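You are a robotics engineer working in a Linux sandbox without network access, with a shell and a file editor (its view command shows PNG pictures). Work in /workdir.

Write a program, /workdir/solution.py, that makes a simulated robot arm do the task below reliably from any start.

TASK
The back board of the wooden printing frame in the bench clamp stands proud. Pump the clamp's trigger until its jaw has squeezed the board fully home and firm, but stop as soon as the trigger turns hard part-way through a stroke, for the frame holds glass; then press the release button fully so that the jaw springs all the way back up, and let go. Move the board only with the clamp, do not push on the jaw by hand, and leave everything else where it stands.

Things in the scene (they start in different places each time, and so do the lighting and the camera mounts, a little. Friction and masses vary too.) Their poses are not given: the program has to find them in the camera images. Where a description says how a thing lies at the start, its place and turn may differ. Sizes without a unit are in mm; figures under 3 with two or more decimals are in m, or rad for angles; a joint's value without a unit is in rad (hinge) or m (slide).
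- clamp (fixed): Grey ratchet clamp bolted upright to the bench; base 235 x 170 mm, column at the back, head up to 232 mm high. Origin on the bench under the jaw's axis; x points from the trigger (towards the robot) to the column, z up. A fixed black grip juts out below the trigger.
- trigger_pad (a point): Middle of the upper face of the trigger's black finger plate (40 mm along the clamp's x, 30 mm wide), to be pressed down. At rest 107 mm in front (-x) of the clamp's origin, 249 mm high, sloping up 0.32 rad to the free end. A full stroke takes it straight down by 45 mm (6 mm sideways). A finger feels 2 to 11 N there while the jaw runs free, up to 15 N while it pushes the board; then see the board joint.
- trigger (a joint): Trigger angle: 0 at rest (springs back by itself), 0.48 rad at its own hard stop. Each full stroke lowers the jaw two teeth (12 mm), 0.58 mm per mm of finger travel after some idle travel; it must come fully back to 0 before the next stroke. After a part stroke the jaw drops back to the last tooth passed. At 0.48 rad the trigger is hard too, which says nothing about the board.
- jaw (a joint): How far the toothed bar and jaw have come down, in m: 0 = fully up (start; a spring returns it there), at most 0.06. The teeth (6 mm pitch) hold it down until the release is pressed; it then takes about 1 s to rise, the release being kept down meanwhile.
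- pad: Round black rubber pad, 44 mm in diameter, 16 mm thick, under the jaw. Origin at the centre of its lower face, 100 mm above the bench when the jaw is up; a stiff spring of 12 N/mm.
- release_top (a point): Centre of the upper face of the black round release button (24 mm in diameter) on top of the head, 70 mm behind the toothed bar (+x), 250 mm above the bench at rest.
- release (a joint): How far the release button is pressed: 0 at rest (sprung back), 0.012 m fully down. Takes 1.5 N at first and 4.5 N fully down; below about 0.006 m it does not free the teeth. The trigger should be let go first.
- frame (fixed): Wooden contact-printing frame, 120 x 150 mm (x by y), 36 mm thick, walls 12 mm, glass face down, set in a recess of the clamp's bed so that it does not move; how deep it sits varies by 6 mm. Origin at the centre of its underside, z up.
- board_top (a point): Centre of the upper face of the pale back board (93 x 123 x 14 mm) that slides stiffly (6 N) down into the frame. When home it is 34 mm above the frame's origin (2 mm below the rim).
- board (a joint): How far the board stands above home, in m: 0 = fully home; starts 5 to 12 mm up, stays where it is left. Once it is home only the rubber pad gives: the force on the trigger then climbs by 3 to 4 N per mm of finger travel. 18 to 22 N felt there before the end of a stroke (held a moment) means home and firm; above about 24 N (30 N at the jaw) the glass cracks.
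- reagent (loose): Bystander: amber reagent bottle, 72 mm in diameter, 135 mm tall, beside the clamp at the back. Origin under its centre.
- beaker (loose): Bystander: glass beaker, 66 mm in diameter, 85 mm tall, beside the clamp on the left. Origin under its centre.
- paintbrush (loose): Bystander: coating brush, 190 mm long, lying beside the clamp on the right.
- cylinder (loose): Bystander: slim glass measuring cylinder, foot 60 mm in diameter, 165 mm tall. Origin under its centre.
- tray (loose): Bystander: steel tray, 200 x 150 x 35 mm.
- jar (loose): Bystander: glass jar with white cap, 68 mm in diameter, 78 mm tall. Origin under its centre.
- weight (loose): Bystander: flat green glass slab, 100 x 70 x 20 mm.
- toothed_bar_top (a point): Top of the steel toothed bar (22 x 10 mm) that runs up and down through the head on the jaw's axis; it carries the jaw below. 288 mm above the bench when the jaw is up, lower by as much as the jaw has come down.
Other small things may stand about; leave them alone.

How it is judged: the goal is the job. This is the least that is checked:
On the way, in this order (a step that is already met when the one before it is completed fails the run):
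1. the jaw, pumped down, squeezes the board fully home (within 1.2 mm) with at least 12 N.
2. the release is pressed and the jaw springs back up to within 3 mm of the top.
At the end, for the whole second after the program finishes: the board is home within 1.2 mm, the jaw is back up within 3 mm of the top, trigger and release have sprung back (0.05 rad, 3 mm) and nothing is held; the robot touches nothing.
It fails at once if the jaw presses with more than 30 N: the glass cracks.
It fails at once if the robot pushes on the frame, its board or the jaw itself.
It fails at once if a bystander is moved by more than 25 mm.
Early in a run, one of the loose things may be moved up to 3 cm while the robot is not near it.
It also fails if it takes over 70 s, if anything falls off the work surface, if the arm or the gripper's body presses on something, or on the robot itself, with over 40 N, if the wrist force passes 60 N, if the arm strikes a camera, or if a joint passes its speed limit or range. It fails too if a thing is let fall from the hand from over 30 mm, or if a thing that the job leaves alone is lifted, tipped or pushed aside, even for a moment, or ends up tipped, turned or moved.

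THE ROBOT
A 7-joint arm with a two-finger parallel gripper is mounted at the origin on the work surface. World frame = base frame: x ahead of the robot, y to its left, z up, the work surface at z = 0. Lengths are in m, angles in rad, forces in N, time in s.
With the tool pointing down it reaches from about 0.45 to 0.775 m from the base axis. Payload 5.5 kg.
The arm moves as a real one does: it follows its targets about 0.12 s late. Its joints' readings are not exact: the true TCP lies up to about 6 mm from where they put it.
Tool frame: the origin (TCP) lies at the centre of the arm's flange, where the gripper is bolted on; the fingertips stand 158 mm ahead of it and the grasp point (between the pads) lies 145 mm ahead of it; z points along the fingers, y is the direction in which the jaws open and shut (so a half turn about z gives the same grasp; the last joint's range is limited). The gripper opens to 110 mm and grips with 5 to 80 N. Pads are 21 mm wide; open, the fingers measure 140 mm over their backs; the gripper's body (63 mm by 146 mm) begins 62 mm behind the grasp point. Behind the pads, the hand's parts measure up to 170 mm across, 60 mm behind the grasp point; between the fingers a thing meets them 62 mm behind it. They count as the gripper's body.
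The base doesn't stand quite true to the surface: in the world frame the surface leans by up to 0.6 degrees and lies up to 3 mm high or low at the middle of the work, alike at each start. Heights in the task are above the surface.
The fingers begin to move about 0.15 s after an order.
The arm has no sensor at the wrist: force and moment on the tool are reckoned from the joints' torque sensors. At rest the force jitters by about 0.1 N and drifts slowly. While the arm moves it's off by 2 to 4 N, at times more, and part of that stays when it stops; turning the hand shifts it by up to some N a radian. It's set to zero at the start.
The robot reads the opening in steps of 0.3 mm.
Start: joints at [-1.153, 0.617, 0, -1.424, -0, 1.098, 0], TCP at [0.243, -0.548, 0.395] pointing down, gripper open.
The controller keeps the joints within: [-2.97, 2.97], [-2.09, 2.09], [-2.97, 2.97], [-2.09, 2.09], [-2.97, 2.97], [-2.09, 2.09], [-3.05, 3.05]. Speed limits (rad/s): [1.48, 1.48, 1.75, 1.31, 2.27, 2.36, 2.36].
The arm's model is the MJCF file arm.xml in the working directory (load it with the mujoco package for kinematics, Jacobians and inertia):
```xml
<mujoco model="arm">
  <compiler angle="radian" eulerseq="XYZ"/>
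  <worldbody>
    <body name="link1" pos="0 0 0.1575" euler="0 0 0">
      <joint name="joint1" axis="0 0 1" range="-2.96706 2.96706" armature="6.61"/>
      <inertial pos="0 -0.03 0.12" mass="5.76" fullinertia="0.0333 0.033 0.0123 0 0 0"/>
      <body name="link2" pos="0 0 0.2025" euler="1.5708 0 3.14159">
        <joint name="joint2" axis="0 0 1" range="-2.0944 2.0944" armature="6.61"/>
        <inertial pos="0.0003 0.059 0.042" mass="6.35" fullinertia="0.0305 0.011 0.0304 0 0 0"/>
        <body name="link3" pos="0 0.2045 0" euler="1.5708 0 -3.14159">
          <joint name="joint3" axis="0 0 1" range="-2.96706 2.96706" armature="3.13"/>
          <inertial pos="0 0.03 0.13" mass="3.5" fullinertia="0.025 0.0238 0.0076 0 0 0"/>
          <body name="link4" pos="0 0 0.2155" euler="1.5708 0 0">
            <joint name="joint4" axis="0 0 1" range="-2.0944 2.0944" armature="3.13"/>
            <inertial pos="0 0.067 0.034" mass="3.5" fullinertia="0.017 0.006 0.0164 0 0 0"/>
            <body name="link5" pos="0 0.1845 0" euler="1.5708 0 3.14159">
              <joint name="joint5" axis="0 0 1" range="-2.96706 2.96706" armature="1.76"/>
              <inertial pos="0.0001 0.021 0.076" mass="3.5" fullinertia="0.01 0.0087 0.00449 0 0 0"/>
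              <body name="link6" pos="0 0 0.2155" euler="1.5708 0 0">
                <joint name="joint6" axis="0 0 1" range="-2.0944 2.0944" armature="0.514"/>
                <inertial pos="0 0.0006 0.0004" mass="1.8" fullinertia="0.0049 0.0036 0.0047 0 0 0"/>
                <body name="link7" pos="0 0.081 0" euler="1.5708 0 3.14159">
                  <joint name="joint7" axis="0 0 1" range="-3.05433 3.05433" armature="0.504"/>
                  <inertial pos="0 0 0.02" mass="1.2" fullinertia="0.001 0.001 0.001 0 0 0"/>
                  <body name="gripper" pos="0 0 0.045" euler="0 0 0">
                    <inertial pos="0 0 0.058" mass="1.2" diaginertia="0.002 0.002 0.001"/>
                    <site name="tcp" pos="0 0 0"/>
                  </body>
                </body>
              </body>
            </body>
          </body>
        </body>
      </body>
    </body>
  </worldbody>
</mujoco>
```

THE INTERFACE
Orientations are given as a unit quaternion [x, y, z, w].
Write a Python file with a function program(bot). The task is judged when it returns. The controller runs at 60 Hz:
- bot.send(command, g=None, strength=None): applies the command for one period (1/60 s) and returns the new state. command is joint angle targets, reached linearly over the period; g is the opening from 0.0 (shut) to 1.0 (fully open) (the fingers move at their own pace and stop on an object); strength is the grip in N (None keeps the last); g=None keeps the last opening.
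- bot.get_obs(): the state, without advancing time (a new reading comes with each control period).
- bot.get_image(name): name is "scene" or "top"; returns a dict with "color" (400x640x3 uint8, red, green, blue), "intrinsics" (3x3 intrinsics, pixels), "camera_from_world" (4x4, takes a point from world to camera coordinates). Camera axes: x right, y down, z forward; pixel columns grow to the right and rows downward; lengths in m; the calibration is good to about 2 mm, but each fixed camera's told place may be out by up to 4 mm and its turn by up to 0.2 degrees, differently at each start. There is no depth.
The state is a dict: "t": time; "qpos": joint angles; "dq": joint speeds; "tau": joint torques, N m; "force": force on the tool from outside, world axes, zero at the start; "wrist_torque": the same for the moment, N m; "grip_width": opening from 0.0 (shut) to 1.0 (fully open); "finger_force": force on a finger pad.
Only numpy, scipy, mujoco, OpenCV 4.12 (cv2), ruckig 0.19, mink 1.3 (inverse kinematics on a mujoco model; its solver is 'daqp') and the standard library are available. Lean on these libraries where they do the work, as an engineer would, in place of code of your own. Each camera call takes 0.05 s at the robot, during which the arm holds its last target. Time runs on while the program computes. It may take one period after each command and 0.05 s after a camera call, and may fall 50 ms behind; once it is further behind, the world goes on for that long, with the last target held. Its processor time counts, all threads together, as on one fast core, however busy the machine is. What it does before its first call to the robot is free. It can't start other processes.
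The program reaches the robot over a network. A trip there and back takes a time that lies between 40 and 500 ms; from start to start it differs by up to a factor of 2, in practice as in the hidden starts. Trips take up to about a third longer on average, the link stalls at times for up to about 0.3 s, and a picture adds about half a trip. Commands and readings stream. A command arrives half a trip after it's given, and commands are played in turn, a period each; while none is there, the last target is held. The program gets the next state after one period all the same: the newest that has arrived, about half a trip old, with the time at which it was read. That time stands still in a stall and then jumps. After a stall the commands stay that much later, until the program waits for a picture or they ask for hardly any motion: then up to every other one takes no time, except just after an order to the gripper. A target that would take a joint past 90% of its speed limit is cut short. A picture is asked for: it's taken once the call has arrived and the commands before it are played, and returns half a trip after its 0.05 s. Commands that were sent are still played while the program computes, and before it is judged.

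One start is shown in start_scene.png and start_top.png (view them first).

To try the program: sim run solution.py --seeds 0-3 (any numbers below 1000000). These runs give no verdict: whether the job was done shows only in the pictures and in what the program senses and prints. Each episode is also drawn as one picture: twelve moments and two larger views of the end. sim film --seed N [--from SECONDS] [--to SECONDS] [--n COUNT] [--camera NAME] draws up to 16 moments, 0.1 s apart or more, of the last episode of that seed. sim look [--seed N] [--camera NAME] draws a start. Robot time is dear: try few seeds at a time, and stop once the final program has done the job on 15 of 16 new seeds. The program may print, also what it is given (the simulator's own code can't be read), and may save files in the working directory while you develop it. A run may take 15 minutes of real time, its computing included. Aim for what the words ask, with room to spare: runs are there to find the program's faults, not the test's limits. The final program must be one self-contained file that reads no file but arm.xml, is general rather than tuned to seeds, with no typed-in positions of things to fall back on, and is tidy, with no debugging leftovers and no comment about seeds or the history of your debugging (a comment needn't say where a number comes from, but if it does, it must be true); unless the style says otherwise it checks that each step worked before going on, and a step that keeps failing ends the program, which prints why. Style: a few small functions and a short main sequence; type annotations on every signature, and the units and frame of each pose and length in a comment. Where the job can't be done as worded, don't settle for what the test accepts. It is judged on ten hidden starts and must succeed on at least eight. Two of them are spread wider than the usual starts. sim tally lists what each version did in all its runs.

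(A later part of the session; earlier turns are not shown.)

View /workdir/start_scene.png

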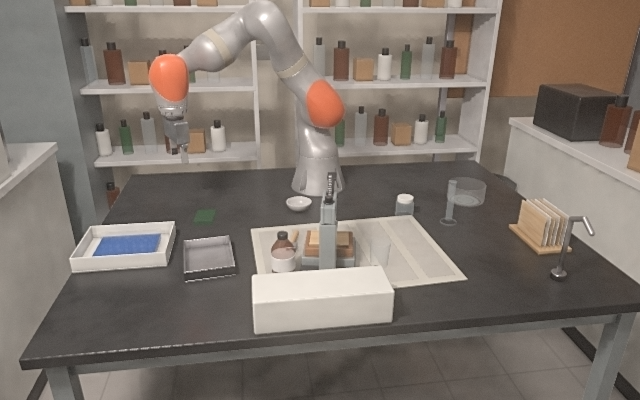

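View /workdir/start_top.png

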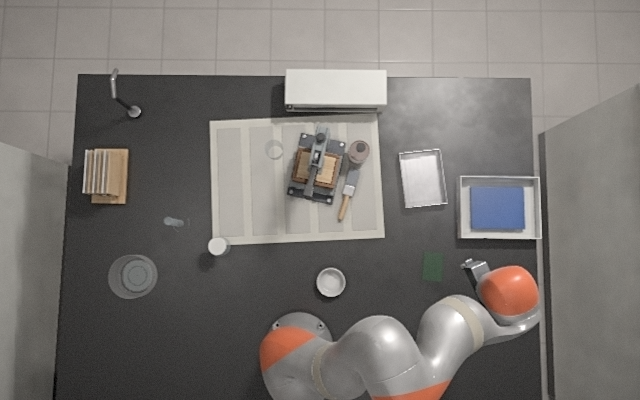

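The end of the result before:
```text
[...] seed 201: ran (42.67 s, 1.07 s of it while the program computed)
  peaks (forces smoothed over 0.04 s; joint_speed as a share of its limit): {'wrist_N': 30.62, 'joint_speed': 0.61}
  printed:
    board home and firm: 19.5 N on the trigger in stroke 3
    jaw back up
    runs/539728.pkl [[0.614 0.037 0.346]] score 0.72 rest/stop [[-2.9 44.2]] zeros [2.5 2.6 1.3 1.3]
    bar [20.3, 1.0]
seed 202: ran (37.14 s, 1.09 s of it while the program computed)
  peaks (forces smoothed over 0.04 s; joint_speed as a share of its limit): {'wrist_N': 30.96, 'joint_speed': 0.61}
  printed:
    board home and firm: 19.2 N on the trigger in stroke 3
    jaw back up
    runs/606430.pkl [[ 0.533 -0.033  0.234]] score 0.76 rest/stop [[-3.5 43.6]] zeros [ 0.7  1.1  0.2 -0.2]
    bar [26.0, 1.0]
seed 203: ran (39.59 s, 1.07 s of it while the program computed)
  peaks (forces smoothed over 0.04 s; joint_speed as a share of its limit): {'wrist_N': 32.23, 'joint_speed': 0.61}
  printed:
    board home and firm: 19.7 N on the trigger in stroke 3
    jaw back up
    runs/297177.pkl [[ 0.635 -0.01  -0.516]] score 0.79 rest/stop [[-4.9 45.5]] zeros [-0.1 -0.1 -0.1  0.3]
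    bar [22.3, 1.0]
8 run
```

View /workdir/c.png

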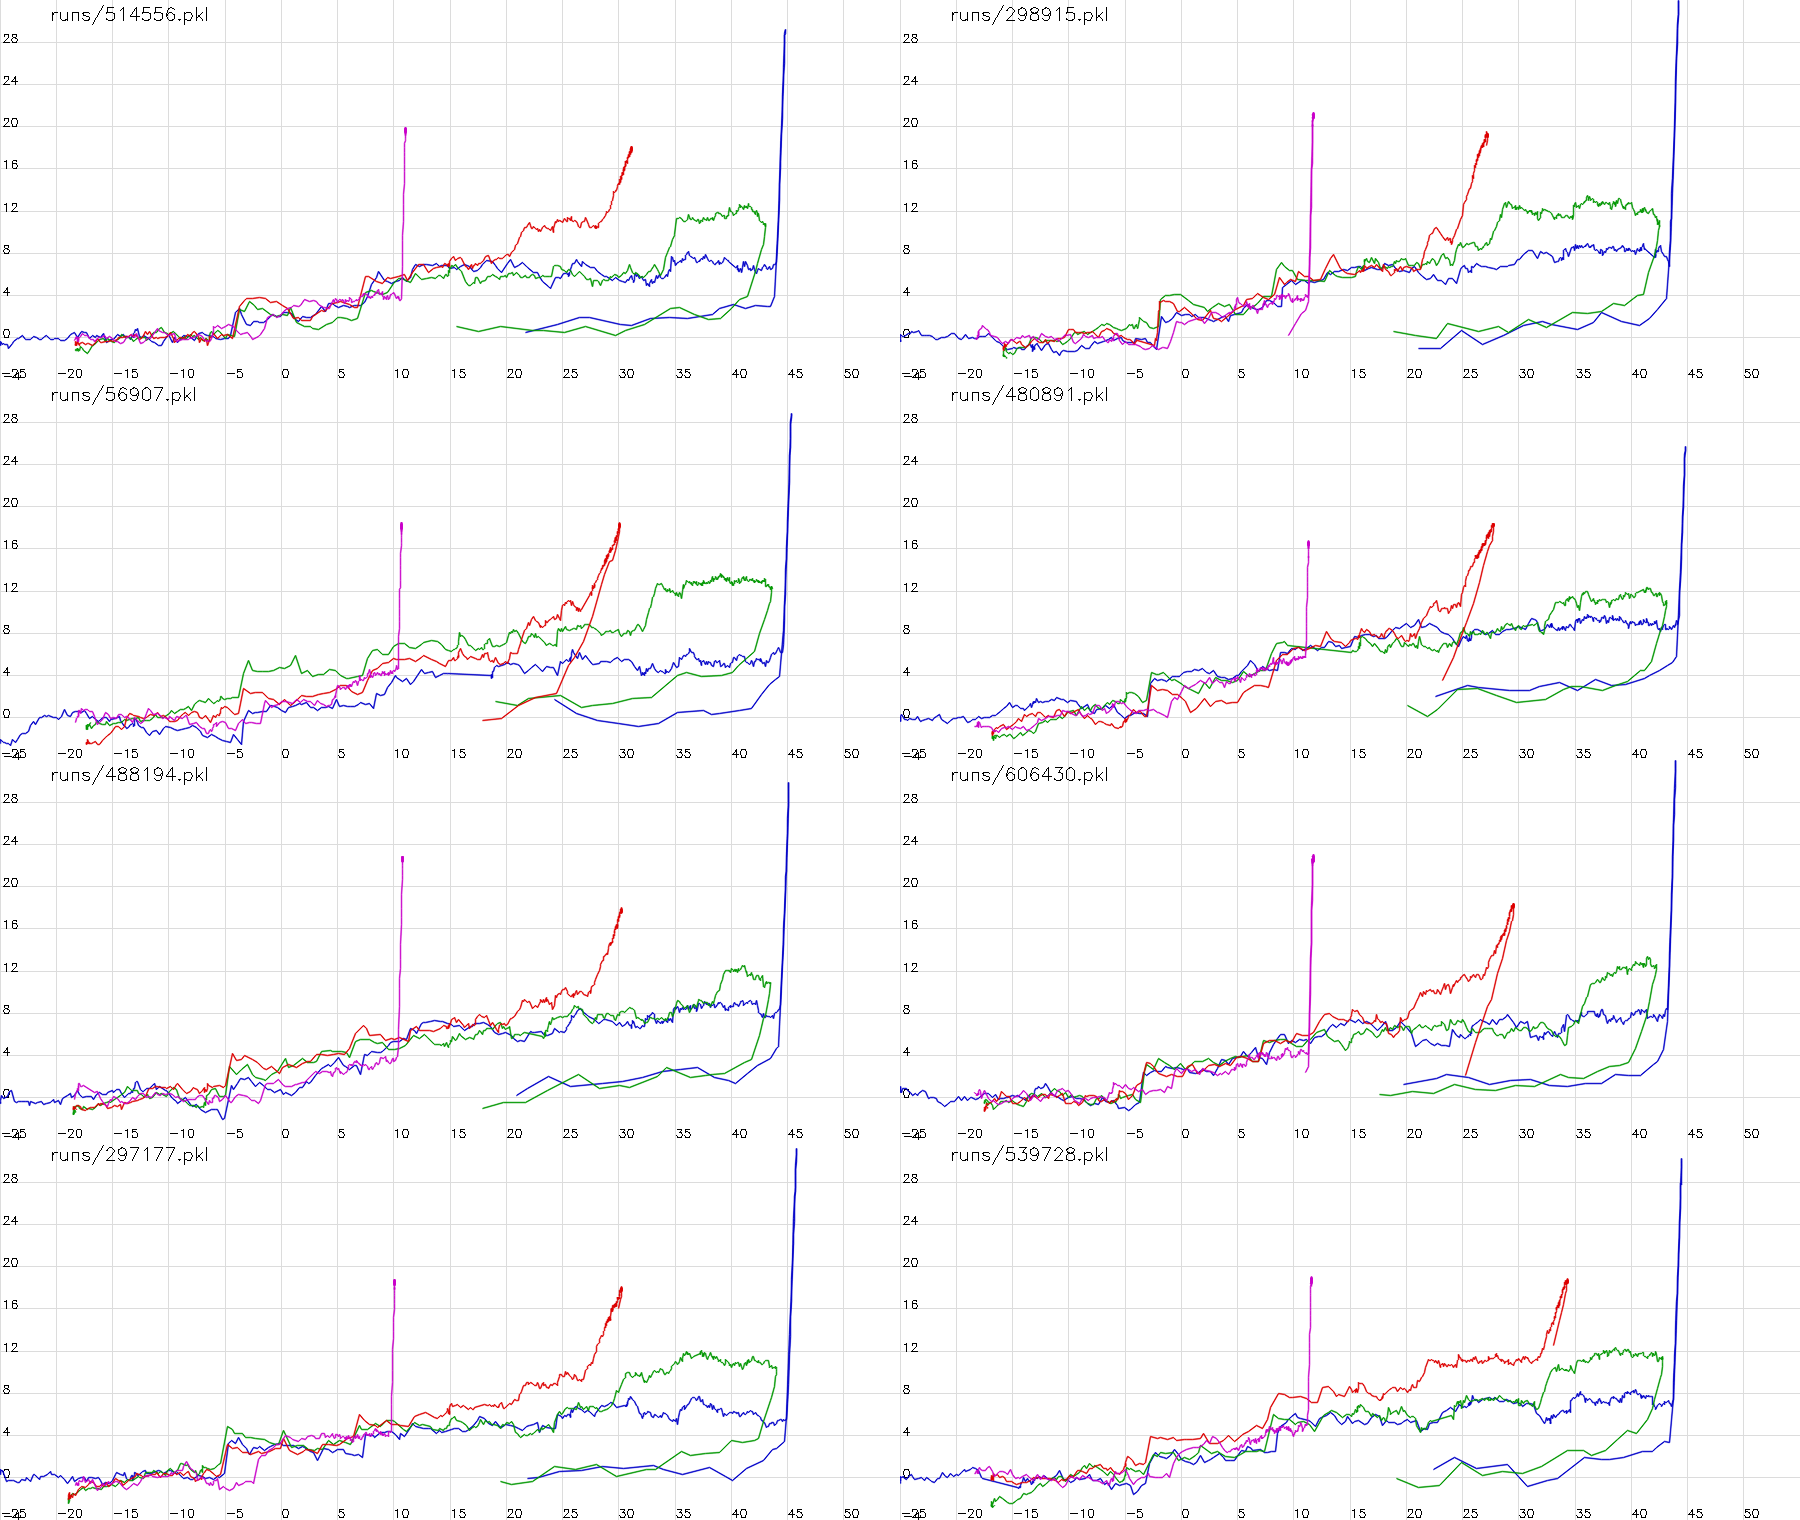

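```bash
cd /workdir; cat solution.py; awk 'length>120{print FNR": "length}' solution.py
```

```bash
cd /workdir; sim film --seed 203 --from 8 --to 39 --n 12 --camera scene
```

```text
"""Pump the bench clamp until the frame's board is home and firm, then release the jaw.

The clamp is found by fitting a model of it to the top picture. Trigger and button are pressed with
the fingertips, by feel. Units are m, rad, N and s unless a comment says otherwise. The clamp frame
has its origin on the bench under the jaw, x towards the column and z up. A `pose` is always that
frame's place in the world: x, y (m) and yaw (rad). Depths are in m, down along a `Track`.
"""
from collections.abc import Callable
from dataclasses import dataclass
from typing import Any

import cv2
import mink
import mujoco
import numpy as np
from ruckig import InputParameter, Ruckig, Trajectory
from scipy.optimize import least_squares
from scipy.spatial.transform import Rotation

DT = 1 / 60
OPENING = 0.06           # share of the full opening: a narrow gap widens the pressing face
FINGERTIP = 0.158        # m along the tool's z
FINGER_HALF = 0.0095     # m along the tool's x, from the fingertip's middle to its edge
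CLEAR_HEIGHT = 0.325     # m above the bench: fingertips pass over the toothed bar
TRIGGER_PAD = np.array([-0.107, 0.0, 0.249])   # m, clamp frame, at rest
PIVOT = np.array([-0.018, 0.0, 0.214])         # m, clamp frame: the trigger's hinge
BUTTON = np.array([0.070, 0.0, 0.250])         # m, clamp frame, at rest
STROKE = 0.045           # m that the trigger pad sinks in a full stroke
LEAN = 0.33              # rad: with the hand leaning so, one fingertip edge bears all through a stroke
FIRM = 19.0              # N on the trigger pad at which to stop; it settles a little higher
FIRM_HELD = 18.0         # N on the trigger pad, held, that mean home and firm
FIRM_MOST = 22.0         # N on the trigger pad, never aimed beyond
BUTTON_FORCE = 12.0      # N: well over the release button's spring, so it means its stop
PAD_STIFFNESS = 4000.0   # N/m felt on the trigger once the board is home, at most
STOP_STIFFNESS = 7000.0  # N/m assumed when feeling for a hard stop: keeps the touch light
CREEP = 0.0008           # m/s, slowest pressing speed
SAG = 0.0012             # m by which the loaded fingertips may stay short of their target
MAX_STROKES = 6


class StepFailed(Exception):
    """A step did not work, and the job cannot go on."""


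# ---------------------------------------------------------------- finding the clamp

def box(x0: float, x1: float, half_y: float, z0: float, z1: float, rise: float = 0.0) -> np.ndarray:
    """Corners (m, clamp frame) of a box given in mm; its x0 end is lifted by `rise`."""
    return np.array([(x, y, z + dz) for x, dz in ((x0, rise), (x1, 0.0))
                     for y in (-half_y, half_y) for z in (z0, z1)]) / 1000


def disc(x: float, y: float, radius: float, z0: float, z1: float) -> np.ndarray:
    """Rim points (m, clamp frame) of an upright cylinder given in mm."""
    return np.array([(x + radius * np.cos(a), y + radius * np.sin(a), z)
                     for a in np.arange(12) * np.pi / 6 for z in (z0, z1)]) / 1000


# The clamp as convex parts with their rough colours (RGB), lowest first.
DARK, GREY, STEEL = (65, 65, 68), (140, 144, 146), (175, 175, 175)
PARTS = [
    (box(-124, 135, 97, 0, 0), (175, 173, 165)),                  # bench round the base
    (box(-112, 123, 85, 0, 10), DARK),                            # base
    *[(disc(x, y, 7, 10, 15), STEEL) for x in (-99, 110) for y in (-70, 70)],  # bolts
    (box(-78, 66, 82, 10, 36), GREY),                             # bed
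    (box(-60, 60, 75, 36, 64), (150, 108, 80)),                   # frame
    (box(-46, 46, 61, 69, 70), (205, 170, 130)),                  # board
    (box(-32, 32, 23, 116, 126), GREY),                           # jaw
    (box(66, 110, 23, 10, 170), GREY),                            # column
    (box(-120, -25, 10, 170, 185, -10), DARK),                    # grip
    (box(-25, 110, 20, 170, 232), GREY),                          # head
    (box(-14, 28, 11, 232, 232), DARK),                           # slot for the bar
    (box(-88, -25, 11, 214, 222, 21), DARK),                      # trigger
    (box(-126, -88, 15, 237, 243, 12), DARK),                     # finger plate
    (disc(70, 0, 13, 232, 250), DARK),                            # release button
    (box(-8, 11, 5, 232, 288), GREY),                             # toothed bar
]
COLOURS = np.float32([PARTS[0][1]] + [colour for _, colour in PARTS])   # by part number
FRAME_TOP = 0.065   # m above the bench, roughly
VIEW = 144          # pixels: side of the picture window in which the clamp is matched
SLACK = 22          # pixels by which the model is slid to each side in the search
FINE = 4            # oversampling of the drawn model


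def to_world(pose: np.ndarray, points: np.ndarray) -> np.ndarray:
    """Clamp-frame points (m) in the world; `pose` is the clamp's world x, y (m) and yaw (rad)."""
    c, s = np.cos(pose[2]), np.sin(pose[2])
    return points @ np.array([[c, s, 0], [-s, c, 0], [0, 0, 1]]) + [pose[0], pose[1], 0]


def project(shot: dict, points: np.ndarray) -> np.ndarray:
    """Pixel positions of world points (m)."""
    view = shot["intrinsics"] @ shot["camera_from_world"][:3]
    pixels = points @ view[:, :3].T + view[:, 3]
    return pixels[..., :2] / pixels[..., 2:]


def unproject(shot: dict, pixel: np.ndarray, height: float) -> np.ndarray:
    """World x, y (m) of the point seen at `pixel`, given its height (m)."""
    camera = np.linalg.inv(shot["camera_from_world"])
    ray = camera[:3, :3] @ np.linalg.solve(shot["intrinsics"], [*pixel, 1.0])
    return (camera[:3, 3] + ray * (height - camera[2, 3]) / ray[2])[:2]


def draw_parts(shot: dict, pose: np.ndarray, corner: np.ndarray, scale: int) -> np.ndarray:
    """The window at pixel `corner`, enlarged by `scale`, as part numbers (from 1; 0 is no part)."""
    labels = np.zeros((VIEW * scale, VIEW * scale), np.uint8)
    for number, (points, _) in enumerate(PARTS, 1):
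        pixels = (project(shot, to_world(pose, points)) - corner + 0.5) * scale - 0.5
        cv2.fillConvexPoly(labels, cv2.convexHull(np.int32(np.round(pixels * 16))), number, shift=4)
    return labels


def window(shot: dict, pose: np.ndarray) -> tuple[np.ndarray, np.ndarray]:
    """Corner pixel and content of the picture window round the clamp at `pose`."""
    corner = np.round(project(shot, to_world(pose, np.array([0, 0, 0.1])))) - VIEW // 2
    centre = tuple(corner + (VIEW - 1) / 2)
    return corner, cv2.getRectSubPix(shot["color"], (VIEW, VIEW), centre).astype(np.float32)


def features(picture: np.ndarray) -> np.ndarray:
    """Two channels that shadows and glare change little: local contrast and warmth of colour."""
    red, green, blue = cv2.split(np.log(cv2.GaussianBlur(picture.astype(np.float32), (0, 0), 0.7) + 20))
    contrast = np.tanh(4 * (green - cv2.GaussianBlur(green, (0, 0), 3.0))) / 4
    return cv2.merge([contrast, 0.7 * (red - blue)])


def wood_patches(shot: dict) -> list[np.ndarray]:
    """Pixels of the few frame-sized patches within reach that are warmest against their surround."""
    warmth = features(shot["color"])[..., 1]
    blobs = cv2.GaussianBlur(warmth, (0, 0), 12) - cv2.GaussianBlur(warmth, (0, 0), 30)
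    peaks = np.argwhere(blobs == cv2.dilate(blobs, np.ones((21, 21))))
    pixels = peaks[np.argsort(-blobs[tuple(peaks.T)])[:40], ::-1]
    places = [unproject(shot, pixel, FRAME_TOP) for pixel in pixels]
    return [pixel for pixel, (x, y) in zip(pixels, places) if x > 0.25 and 0.35 < np.hypot(x, y) < 0.9][:4]


def search_clamp(shot: dict) -> tuple[np.ndarray, float]:
    """Rough clamp pose (world x, y in m, yaw in rad) and how well it matches the picture (-1 to 1)."""
    inner = np.s_[SLACK:-SLACK, SLACK:-SLACK]
    best, best_score = np.zeros(3), -1.0
    for pixel in wood_patches(shot):
        place = unproject(shot, pixel, FRAME_TOP)
        corner, seen = window(shot, np.array([*place, 0.0]))
        seen = features(seen)
        for yaw in np.arange(-1.6, 1.61, 0.1):
            labels = draw_parts(shot, np.array([*place, yaw]), corner, 1)[inner]
            scores = cv2.matchTemplate(seen, features(COLOURS[labels]), cv2.TM_CCOEFF_NORMED, mask=np.uint8(labels > 0))
            _, score, _, at = cv2.minMaxLoc(np.nan_to_num(scores, posinf=0.0))
            if score > best_score:
                best, best_score = np.array([*unproject(shot, pixel + at - SLACK, FRAME_TOP), yaw]), score
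    return best, best_score


def refine_clamp(shot: dict, pose: np.ndarray) -> np.ndarray:
    """The pose (world x, y in m, yaw in rad) at which the model, in the colours seen, fits the picture best."""
    corner, seen = window(shot, pose)
    coarse = draw_parts(shot, pose, corner, 1)
    colours = np.zeros((256, 1, 3), np.uint8)
    for number, colour in enumerate(COLOURS):
        part = coarse == max(number, 1)
        colours[number] = np.median(seen[part], axis=0) if part.sum() > 30 else colour
    seen = features(seen)

    def misfit(trial: np.ndarray) -> np.ndarray:
        drawn = cv2.LUT(cv2.cvtColor(draw_parts(shot, trial, corner, FINE), cv2.COLOR_GRAY2RGB), colours)
        drawn = cv2.resize(drawn, (VIEW, VIEW), interpolation=cv2.INTER_AREA)
        return (features(drawn) - seen)[coarse > 0].ravel().astype(float)

    steps = np.array([0.0015, 0.0015, 0.015])  # m, m, rad

    def slopes(trial: np.ndarray) -> np.ndarray:
        return np.stack([misfit(trial + d) - misfit(trial - d) for d in np.diag(steps)], 1) / (2 * steps)

    return least_squares(misfit, pose, slopes, loss="soft_l1", f_scale=0.08, x_scale=steps, max_nfev=10).x


def find_clamp(bot: Any) -> np.ndarray:
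    """The clamp's world x, y (m) and yaw (rad)."""
    for _ in range(3):
        shot = bot.get_image("top")
        pose, score = search_clamp(shot)
        if score > 0.45:
            return refine_clamp(shot, pose)
    raise StepFailed(f"the clamp was not found in the top picture (best match {score:.2f})")


def bar_view(bot: Any, pose: np.ndarray) -> np.ndarray:
    """The patch of the scene picture that the top of the toothed bar fills when the jaw is up."""
    shot = bot.get_image("scene")
    pixels = project(shot, to_world(pose, box(-16, 16, 12, 250, 298)))
    x, y, width, height = cv2.boundingRect(np.float32(pixels))
    return cv2.GaussianBlur(shot["color"].astype(np.float32), (0, 0), 0.7)[y:y + height, x:x + width]


# ---------------------------------------------------------------- moving the arm

def ramp(start: np.ndarray, end: np.ndarray, speed: float, acceleration: float) -> list[np.ndarray]:
    """A smooth rest-to-rest move, one point per period, in the units of its arguments."""
    count = len(start)
    move = InputParameter(count)
    move.current_position, move.target_position = list(start), list(end)
    move.max_velocity, move.max_acceleration = [speed] * count, [acceleration] * count
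    move.max_jerk = [10 * acceleration] * count
    trajectory = Trajectory(count)
    Ruckig(count).calculate(move, trajectory)
    times = np.minimum(np.arange(DT, trajectory.duration + 2 * DT, DT), trajectory.duration)
    return [np.array(trajectory.at_time(t)[0]) for t in times]


class Arm:
    """The robot, steered by the middle of its fingertips (world frame, m)."""

    def __init__(self, bot: Any) -> None:
        spec = mujoco.MjSpec.from_file("arm.xml")
        spec.body("gripper").add_site(name="tip", pos=[0, 0, FINGERTIP])
        spec.joint("joint4").range = [-2.09, -0.3]   # the elbow stays bent; the hand tilts instead
        model = spec.compile()
        self.solver, self.sensed = mink.Configuration(model), mink.Configuration(model)
        self.tip_task = mink.FrameTask("tip", "site", position_cost=1.0, orientation_cost=0.03)
        self.elbow_up = mink.PostureTask(model, cost=[0, 0, 0.01, 0, 0, 0, 0])
        self.elbow_up.set_target(np.zeros(7))
        self.limits = [mink.ConfigurationLimit(model, min_distance_from_limits=0.03)]
        self.bot = bot
        self.state = bot.get_obs()
        self.target = np.array(self.state["qpos"])

    def frame(self, joints: np.ndarray) -> mink.SE3:
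        """Fingertip pose (m, world) at the given joint angles."""
        self.sensed.update(joints)
        return self.sensed.get_transform_frame_to_world("tip", "site")

    def tip(self, joints: np.ndarray) -> np.ndarray:
        """Fingertip position (m, world) at the given joint angles."""
        return self.frame(joints).translation()

    def solve(self, tip: np.ndarray, hand: np.ndarray, rounds: int = 2) -> np.ndarray:
        """Joint angles for a fingertip position (m, world) and hand rotation (world from tool)."""
        self.solver.update(self.target)
        self.tip_task.set_target(mink.SE3.from_rotation_and_translation(mink.SO3.from_matrix(hand), tip))
        for _ in range(rounds):
            step = mink.solve_ik(self.solver, [self.tip_task, self.elbow_up], 1.0, "daqp", 1e-7, limits=self.limits)
            self.solver.integrate_inplace(step, 0.2 / max(0.2, np.abs(step).max()))
        return self.solver.q

    def send(self, joints: np.ndarray) -> None:
        """Command the joint angles for one period."""
        self.target = joints
        self.state = self.bot.send(joints, OPENING, 40.0)

    def hold(self, seconds: float) -> float:
        """Keep still; returns the upward force (N) read at the end."""
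        forces = []
        for _ in range(round(seconds / DT)):
            self.send(self.target)
            forces.append(self.state["force"][2])
        return float(np.median(forces[-12:]))

    def settle(self) -> None:
        """Wait until the free arm has caught up with its target."""
        for _ in range(round(3.0 / DT)):
            self.send(self.target)
            if np.linalg.norm(self.tip(self.state["qpos"]) - self.tip(self.target)) < 0.0005:
                return
        raise StepFailed("the arm did not reach its target")

    def move_to(self, tip: np.ndarray, hand: np.ndarray) -> None:
        """Move in joint space to a fingertip position (m, world) and hand rotation (world from tool)."""
        joints = self.solve(tip, hand, rounds=40)
        if np.linalg.norm(self.tip(joints) - tip) > 0.002:
            raise StepFailed("the clamp is out of reach")
        for point in ramp(self.target, joints, 0.9, 2.0):
            self.send(point)


# ---------------------------------------------------------------- pressing by feel

@dataclass
class Track:
    """A way down for the fingertips; depths (m) count down from the height `top` (m, world)."""
    top: float
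    hand: np.ndarray                       # rotation, world from tool
    point: Callable[[float], np.ndarray]   # fingertip position (m, world) at a depth

    def depth(self, arm: Arm, joints: np.ndarray) -> float:
        """The fingertips' depth (m) at the given joint angles."""
        return float(self.top - arm.tip(joints)[2])


def trigger_track(pose: np.ndarray) -> Track:
    """The arc on which the fingertips' lower edge follows the trigger pad; upright above it."""
    hand = Rotation.from_euler("ZY", [pose[2], np.pi + LEAN]).as_matrix()
    radius = np.linalg.norm(TRIGGER_PAD - PIVOT)

    def point(depth: float) -> np.ndarray:
        rise = TRIGGER_PAD[2] - max(depth, 0.0) - PIVOT[2]
        edge = np.array([PIVOT[0] - np.sqrt(radius ** 2 - rise ** 2), 0.0, TRIGGER_PAD[2] - depth])
        return to_world(pose, edge) + FINGER_HALF * hand[:, 0]

    return Track(point(0.0)[2], hand, point)


def button_track(pose: np.ndarray, shift: np.ndarray) -> Track:
    """Straight down on to the release button, aimed off by `shift` (m, clamp frame)."""
    hand = Rotation.from_euler("ZY", [pose[2], np.pi]).as_matrix()
    top = to_world(pose, BUTTON + shift)
    return Track(top[2], hand, lambda depth: top - [0.0, 0.0, depth])


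def slide(arm: Arm, track: Track, depth: float, speed: float = 0.12) -> None:
    """Move along the track to `depth` (m) at `speed` (m/s), without feeling."""
    start = track.depth(arm, arm.target)
    for (point,) in ramp(np.array([start]), np.array([depth]), speed, 0.6):
        arm.send(arm.solve(track.point(point), track.hand))


def lift_clear(arm: Arm) -> None:
    """Take the fingertips straight to the clear height from wherever they are."""
    frame = arm.frame(arm.target)
    x, y, _ = frame.translation()
    upright = Track(CLEAR_HEIGHT, frame.rotation().as_matrix(), lambda depth: np.array([x, y, CLEAR_HEIGHT - depth]))
    slide(arm, upright, 0.0)


def press(arm: Arm, track: Track, end: float, stop_force: float, stiffness: float, speed: float = 0.02) -> np.ndarray:
    """Go down until the depth `end` (m) or the upward force reading `stop_force` (N) is reached.

    Readings come late, so the command leads the last depth read by no more than a spring of
    `stiffness` (N/m) could give before it bears `stop_force`; beyond that it only creeps.
    Returns the rows of depth (m) and force (N) read on the way.
    """
    command = track.depth(arm, arm.target)
    rows, last_time = [], None
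    for _ in range(round(20.0 / DT)):
        if arm.state["t"] != last_time:
            last_time = arm.state["t"]
            rows.append((track.depth(arm, arm.state["qpos"]), arm.state["force"][2]))
            slowest = CREEP * DT
        else:
            slowest = 0.0
        depth, force = np.median(rows[-3:], axis=0)
        if force >= stop_force or (command >= end and depth > end - SAG):
            return np.array(rows)
        allowed = depth + (stop_force - force) / stiffness
        command = min(end, command + np.clip(allowed - command, slowest, speed * DT))
        arm.send(arm.solve(track.point(command), track.hand))
    raise StepFailed("a press did not come to an end")


def approach(arm: Arm, track: Track, end: float) -> float:
    """Come down through free air to the depth `end` (m); returns the force reading (N) that means no load."""
    slide(arm, track, end - 0.012)
    arm.settle()
    rows = press(arm, track, end, arm.state["force"][2] + 10.0, 1000.0, speed=0.015)
    return float(np.median(rows[len(rows) // 3:, 1]))


def first_touch(rows: np.ndarray, zero: float) -> float:
    """The depth (m) at which the force in `rows` steps up from its no-load reading `zero` (N)."""
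    depths = np.arange(rows[0, 0] - 0.003, rows[-1, 0], 0.0001)
    load = np.interp(depths, np.maximum.accumulate(rows[:, 0]), rows[:, 1]) - zero
    means = np.convolve(load, np.ones(20) / 20, "valid")
    before, after = means[:-20], means[20:]
    best = np.argmax(after - before - 0.7 * np.maximum(before, 0.0))
    return float(depths[best + 20])


# ---------------------------------------------------------------- the job

def first_stroke(arm: Arm, track: Track) -> tuple[float, float]:
    """A full stroke, too early to squeeze the board; returns the trigger's rest and stop depths (m)."""
    zero = approach(arm, track, -0.013)
    rest = first_touch(press(arm, track, 0.026, zero + FIRM, 1200.0), zero)
    press(arm, track, min(rest, 0.004) + 0.036, zero + FIRM, 2000.0)
    stop, force = press(arm, track, 0.062, zero + FIRM, STOP_STIFFNESS)[-1]
    if force - zero < FIRM - 2.0:
        raise StepFailed("the fingers did not feel the trigger's hard stop")
    if abs(stop - rest - STROKE) > 0.012:
        raise StepFailed(f"the trigger's stroke measured {1000 * (stop - rest):.0f} mm")
    return rest, stop


def squeeze_stroke(arm: Arm, track: Track, rest: float, stop: float) -> float | None:
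    """One more stroke between the depths `rest` and `stop` (m), ending just short of the hard stop.

    Returns the force held on the trigger pad (N) if it turned hard on the way, otherwise None.
    """
    leverage = np.clip((stop - rest) / STROKE, 0.9, 1.1)   # the fingers' lever arm over the pad's
    end = stop - 0.001
    zero = approach(arm, track, rest - 0.002)
    stop_force = zero + FIRM / leverage
    # The previous stroke has already had the jaw as low as the first part of this one takes it.
    rows = press(arm, track, rest + 0.4 * (stop - rest), stop_force, 1200.0, speed=0.03)
    for _ in range(5):
        rows = np.vstack([rows, press(arm, track, end, stop_force, PAD_STIFFNESS)])
        depth, force = rows[-1]
        at_end = track.depth(arm, arm.target) > end - 0.0001
        if at_end and force < stop_force - 4.0:
            return None
        force = arm.hold(0.7)
        held = (force - zero) * leverage
        # A drifted reading is high but flat; a squeezed pad makes it climb over the last millimetres.
        earlier = np.median(rows[rows[:, 0] < depth - 0.0025][-15:, 1])
        if held >= FIRM_HELD and (force - earlier > 4.0 or held > FIRM_MOST - 1.0):
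            return held
        if at_end:
            return None
        stop_force = np.clip(earlier + 5.5, stop_force, zero + FIRM_MOST / leverage)
    raise StepFailed("the force on the trigger would not hold")


def pump(arm: Arm, track: Track) -> tuple[float, float]:
    """Pump until the board is home and firm; returns the trigger's rest and stop depths (m)."""
    rest, stop = first_stroke(arm, track)
    for stroke in range(2, MAX_STROKES + 1):
        held = squeeze_stroke(arm, track, rest, stop)
        if held is not None:
            print(f"board home and firm: {held:.1f} N on the trigger in stroke {stroke}")
            return rest, stop
    raise StepFailed(f"the trigger did not turn hard in {MAX_STROKES} strokes")


def press_release(arm: Arm, track: Track) -> bool:
    """Push the release button, keep it down while the jaw rises, and lift off; True if it was felt to bottom."""
    clear = track.top - CLEAR_HEIGHT
    arm.move_to(track.point(clear), track.hand)
    zero = approach(arm, track, -0.006)
    press(arm, track, 0.005, zero + BUTTON_FORCE, 2000.0)
    for _ in range(3):
        press(arm, track, 0.021, zero + BUTTON_FORCE, STOP_STIFFNESS)
        bottomed = arm.hold(0.7) - zero > BUTTON_FORCE - 3.0
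        if bottomed:
            arm.hold(1.5)
            break
    slide(arm, track, clear)
    return bottomed


def look_at_bar(arm: Arm, track: Track, pose: np.ndarray) -> np.ndarray:
    """The view of the toothed bar, always with the hand in the same place high over the trigger's track."""
    arm.move_to(track.point(track.top - CLEAR_HEIGHT - 0.02), track.hand)
    arm.settle()
    return bar_view(arm.bot, pose)


def release(arm: Arm, track: Track, pose: np.ndarray, shift: np.ndarray, bar_up: np.ndarray) -> None:
    """Release the jaw, until the bar looks as in `bar_up`; `shift` (m, clamp frame) corrects the aim."""
    slide(arm, track, track.top - CLEAR_HEIGHT)
    bar_down = look_at_bar(arm, track, pose)
    for aside in (0.0, 0.01, -0.01):   # m along the clamp's y
        bottomed = press_release(arm, button_track(pose, shift + [0.0, aside, 0.0]))
        bar_now = look_at_bar(arm, track, pose)
        if bottomed and np.linalg.norm(bar_now - bar_up) < 0.5 * np.linalg.norm(bar_down - bar_up):
            print("jaw back up")
            return
        if arm.state["t"] > 58.0:   # no time left for another try
            break
    raise StepFailed("the jaw was not seen to spring back up" if bottomed else "the release was not felt to bottom")


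def program(bot: Any) -> None:
    """Do the job, or print why it could not be done."""
    cv2.setNumThreads(1)
    arm = Arm(bot)
    try:
        pose = find_clamp(bot)
        track = trigger_track(pose)
        bar_up = look_at_bar(arm, track, pose)
        rest, stop = pump(arm, track)
        # A long stroke means the fingers met the trigger too far out; the stop shows the true height.
        along = np.clip((stop - rest) / STROKE - 1.0, -0.1, 0.1) * np.linalg.norm(TRIGGER_PAD - PIVOT)
        release(arm, track, pose, np.array([along, 0.0, STROKE - stop]), bar_up)
    except StepFailed as reason:
        print(f"stopped: {reason}")
        lift_clear(arm)
```

```text
picture: /workdir/pics/part_0_203.png
```

```bash
cd /workdir; python - <<'E'
import glob,pickle,numpy as np
for f in glob.glob("runs/*"):
    L,E,P=pickle.load(open(f,"rb"));zero=[e[3] for e in E if e[0]=="approach"][0];rows=[e[3] for e in E if e[0]=="press"][1]
    d=np.arange(rows[0,0]-.003,rows[-1,0],1e-4);l=np.interp(d,np.maximum.accumulate(rows[:,0]),rows[:,1])-zero
    m=np.convolve(l,np.ones(20)/20,"valid");s=m[20:]-m[:-20]-.7*np.maximum(m[:-20],0);b=s.argmax();o=np.where(abs(np.arange(len(s))-b)>25,s,-9)
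    print(f,round(s[b],2),round(o.max(),2),(o.argmax()-b)/10)
E
```

View /workdir/pics/part_0_203.png

```text
runs/606430.pkl 3.2 0.94 -10.0
runs/297177.pkl 3.01 0.24 12.4
runs/298915.pkl 2.22 0.72 -6.1
runs/514556.pkl 1.74 0.38 -4.6
runs/638134.pkl 2.21 1.28 10.5
runs/488194.pkl 2.74 1.14 6.8
runs/56907.pkl 2.5 0.76 11.8
runs/502643.pkl 2.72 1.29 -11.3
runs/390277.pkl 3.05 0.76 -7.5
runs/480891.pkl 2.86 0.2 -10.6
runs/280121.pkl 2.59 0.2 7.6
runs/539728.pkl 2.75 1.03 11.4
```

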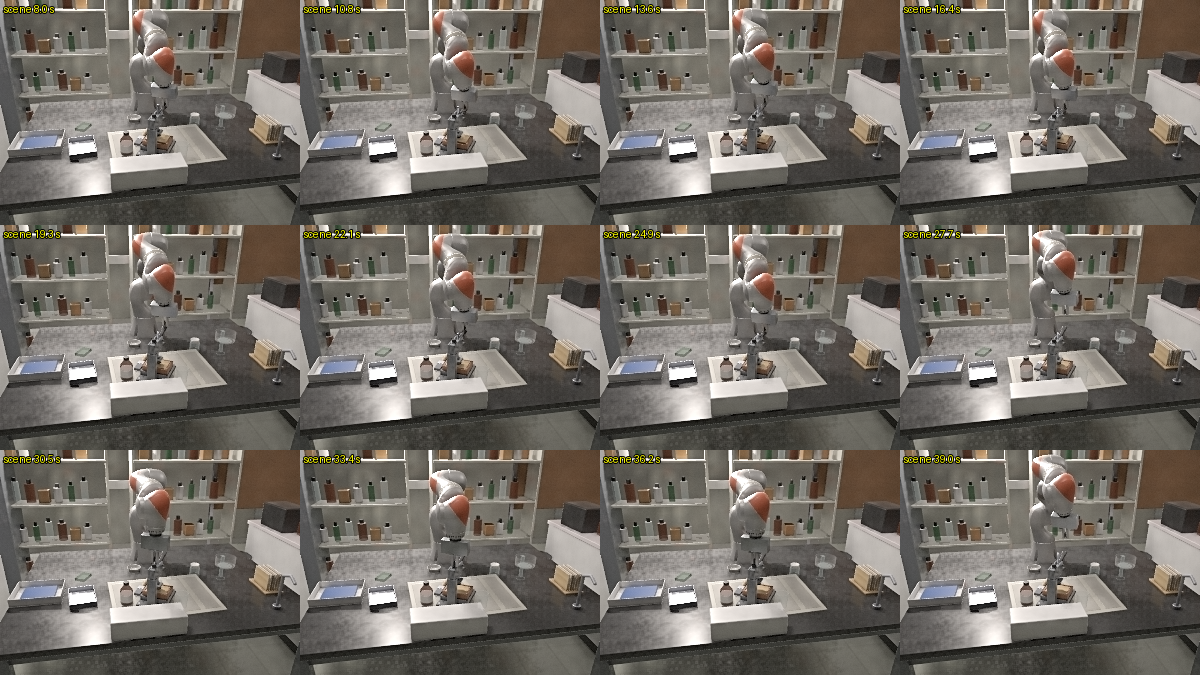

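```bash
cd /workdir; sed -i 's/hard stop: keeps the touch light/hard stop: limits the overshoot/' solution.py; sim run solution.py --seeds 5000-5005 | grep -v drawn;  sim run solution.py --seeds 77000-77005 | grep -v "printed"; sim tally
```

```text
seed 5000: ran (41.05 s, 1.03 s of it while the program computed)
  peaks (forces smoothed over 0.04 s; joint_speed as a share of its limit): {'wrist_N': 33.17, 'joint_speed': 0.61}
  printed:
    board home and firm: 19.9 N on the trigger in stroke 3
    jaw back up
seed 5001: ran (38.45 s, 0.98 s of it while the program computed)
  peaks (forces smoothed over 0.04 s; joint_speed as a share of its limit): {'wrist_N': 29.21, 'joint_speed': 0.61}
  printed:
    board home and firm: 19.7 N on the trigger in stroke 3
    jaw back up
seed 5002: ran (37.81 s, 1.06 s of it while the program computed)
  peaks (forces smoothed over 0.04 s; joint_speed as a share of its limit): {'wrist_N': 31.24, 'joint_speed': 0.61}
  printed:
    board home and firm: 19.4 N on the trigger in stroke 3
    jaw back up
seed 5003: ran (39.38 s, 1.04 s of it while the program computed)
  peaks (forces smoothed over 0.04 s; joint_speed as a share of its limit): {'wrist_N': 29.43, 'joint_speed': 0.62}
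  printed:
    board home and firm: 19.6 N on the trigger in stroke 3
    jaw back up
seed 5004: ran (40.86 s, 1.09 s of it while the program computed)
  peaks (forces smoothed over 0.04 s; joint_speed as a share of its limit): {'wrist_N': 31.15, 'joint_speed': 0.61}
  printed:
    board home and firm: 19.4 N on the trigger in stroke 3
    jaw back up
seed 5005: ran (41.73 s, 1.01 s of it while the program computed)
  peaks (forces smoothed over 0.04 s; joint_speed as a share of its limit): {'wrist_N': 33.7, 'joint_speed': 0.61}
  printed:
    board home and firm: 19.2 N on the trigger in stroke 3
    jaw back up
6 run
seed 77000: ran (40.3 s, 1.07 s of it while the program computed)
  peaks (forces smoothed over 0.04 s; joint_speed as a share of its limit): {'wrist_N': 36.77, 'joint_speed': 0.61}
    board home and firm: 19.7 N on the trigger in stroke 3
    jaw back up
seed 77001: ran (37.58 s, 1.0 s of it while the program computed)
  peaks (forces smoothed over 0.04 s; joint_speed as a share of its limit): {'wrist_N': 31.07, 'joint_speed': 0.61}
    board home and firm: 19.3 N on the trigger in stroke 3
    jaw back up
seed 77002: ran (39.61 s, 1.05 s of it while the program computed)
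  peaks (forces smoothed over 0.04 s; joint_speed as a share of its limit): {'wrist_N': 34.97, 'joint_speed': 0.61}
    board home and firm: 19.4 N on the trigger in stroke 3
    jaw back up
seed 77003: ran (37.96 s, 1.03 s of it while the program computed)
  peaks (forces smoothed over 0.04 s; joint_speed as a share of its limit): {'wrist_N': 29.51, 'joint_speed': 0.61}
    board home and firm: 19.7 N on the trigger in stroke 3
    jaw back up
seed 77004: ran (39.69 s, 1.08 s of it while the program computed)
  peaks (forces smoothed over 0.04 s; joint_speed as a share of its limit): {'wrist_N': 29.22, 'joint_speed': 0.61}
    board home and firm: 19.6 N on the trigger in stroke 3
    jaw back up
seed 77005: ran (42.71 s, 1.0 s of it while the program computed)
  peaks (forces smoothed over 0.04 s; joint_speed as a share of its limit): {'wrist_N': 27.5, 'joint_speed': 0.61}
    board home and firm: 19.1 N on the trigger in stroke 3
    jaw back up
seed 77000 drawn, picture: /workdir/pics/film_29_77000.png
seed 77001 drawn, picture: /workdir/pics/film_29_77001.png
seed 77002 drawn, picture: /workdir/pics/film_29_77002.png
seed 77003 drawn, picture: /workdir/pics/film_29_77003.png
seed 77004 drawn, picture: /workdir/pics/film_29_77004.png
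seed 77005 drawn, picture: /workdir/pics/film_29_77005.png
6 run
version 1, grab.py: 4 runs, on seeds 0-3; peak wrist force 0 N, highest fall 0 mm, largest shift of a thing to be left alone 0 mm
version 2, e1.py: 1 runs, on seeds 1; peak wrist force 36 N, highest fall 0 mm, largest shift of a thing to be left alone 0 mm
version 3, dev.py: 4 runs, on seeds 0-3; peak wrist force 35 N, highest fall 0 mm, largest shift of a thing to be left alone 0 mm
version 4, dev.py: 8 runs, on seeds 105,108,112,118,200-203; peak wrist force 34 N, highest fall 0 mm, largest shift of a thing to be left alone 0 mm
version 5, solution.py as it stands: 12 runs, on seeds 5000-5005,77000-77005; peak wrist force 37 N, highest fall 0 mm, largest shift of a thing to be left alone 0 mm
```

View /workdir/pics/film_29_77000.png

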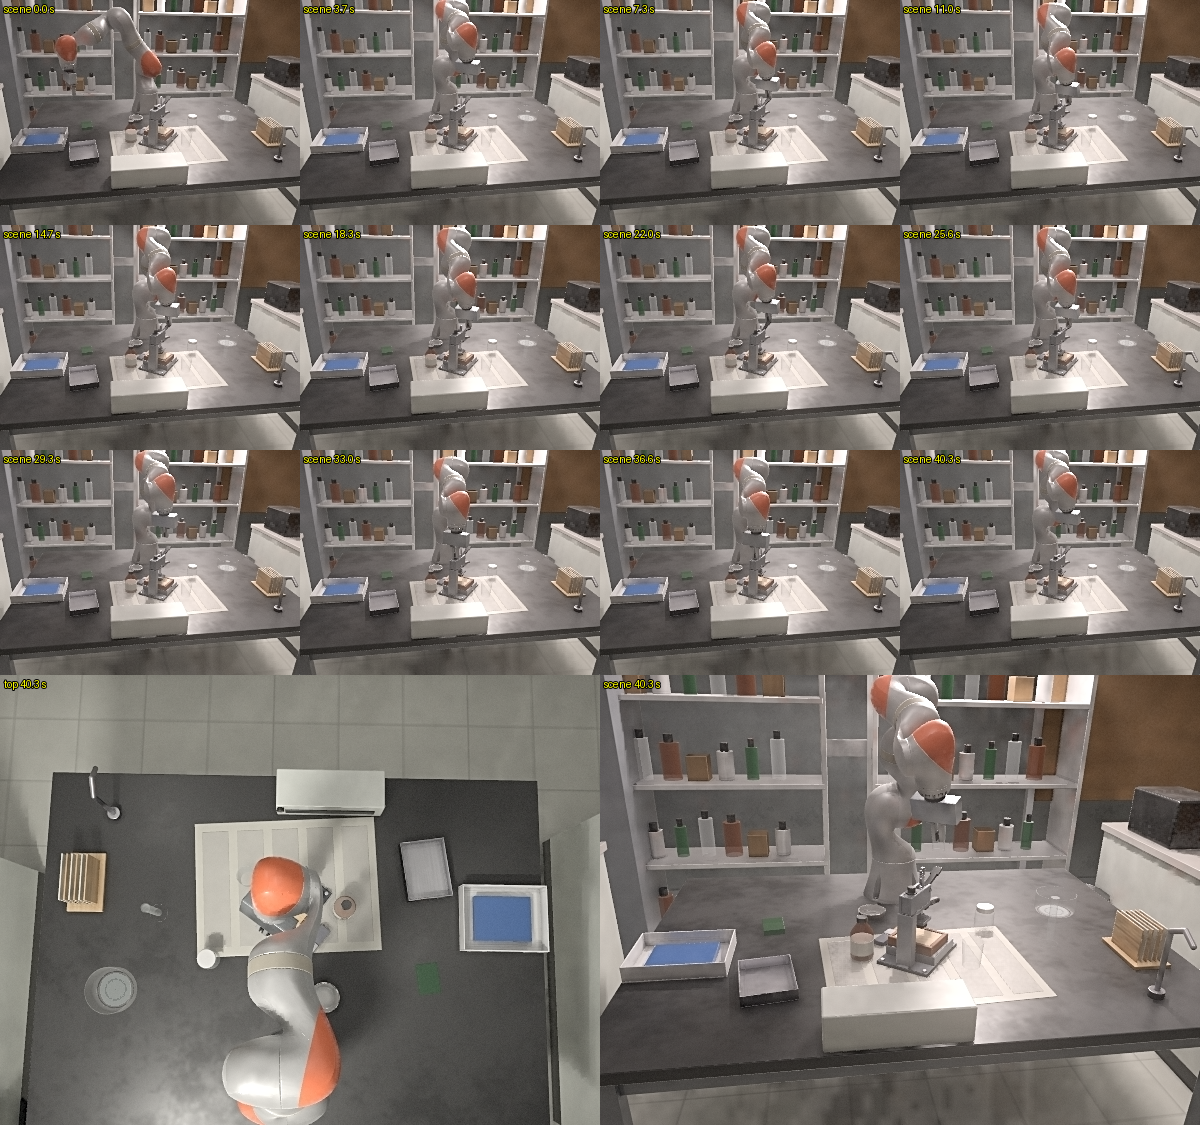

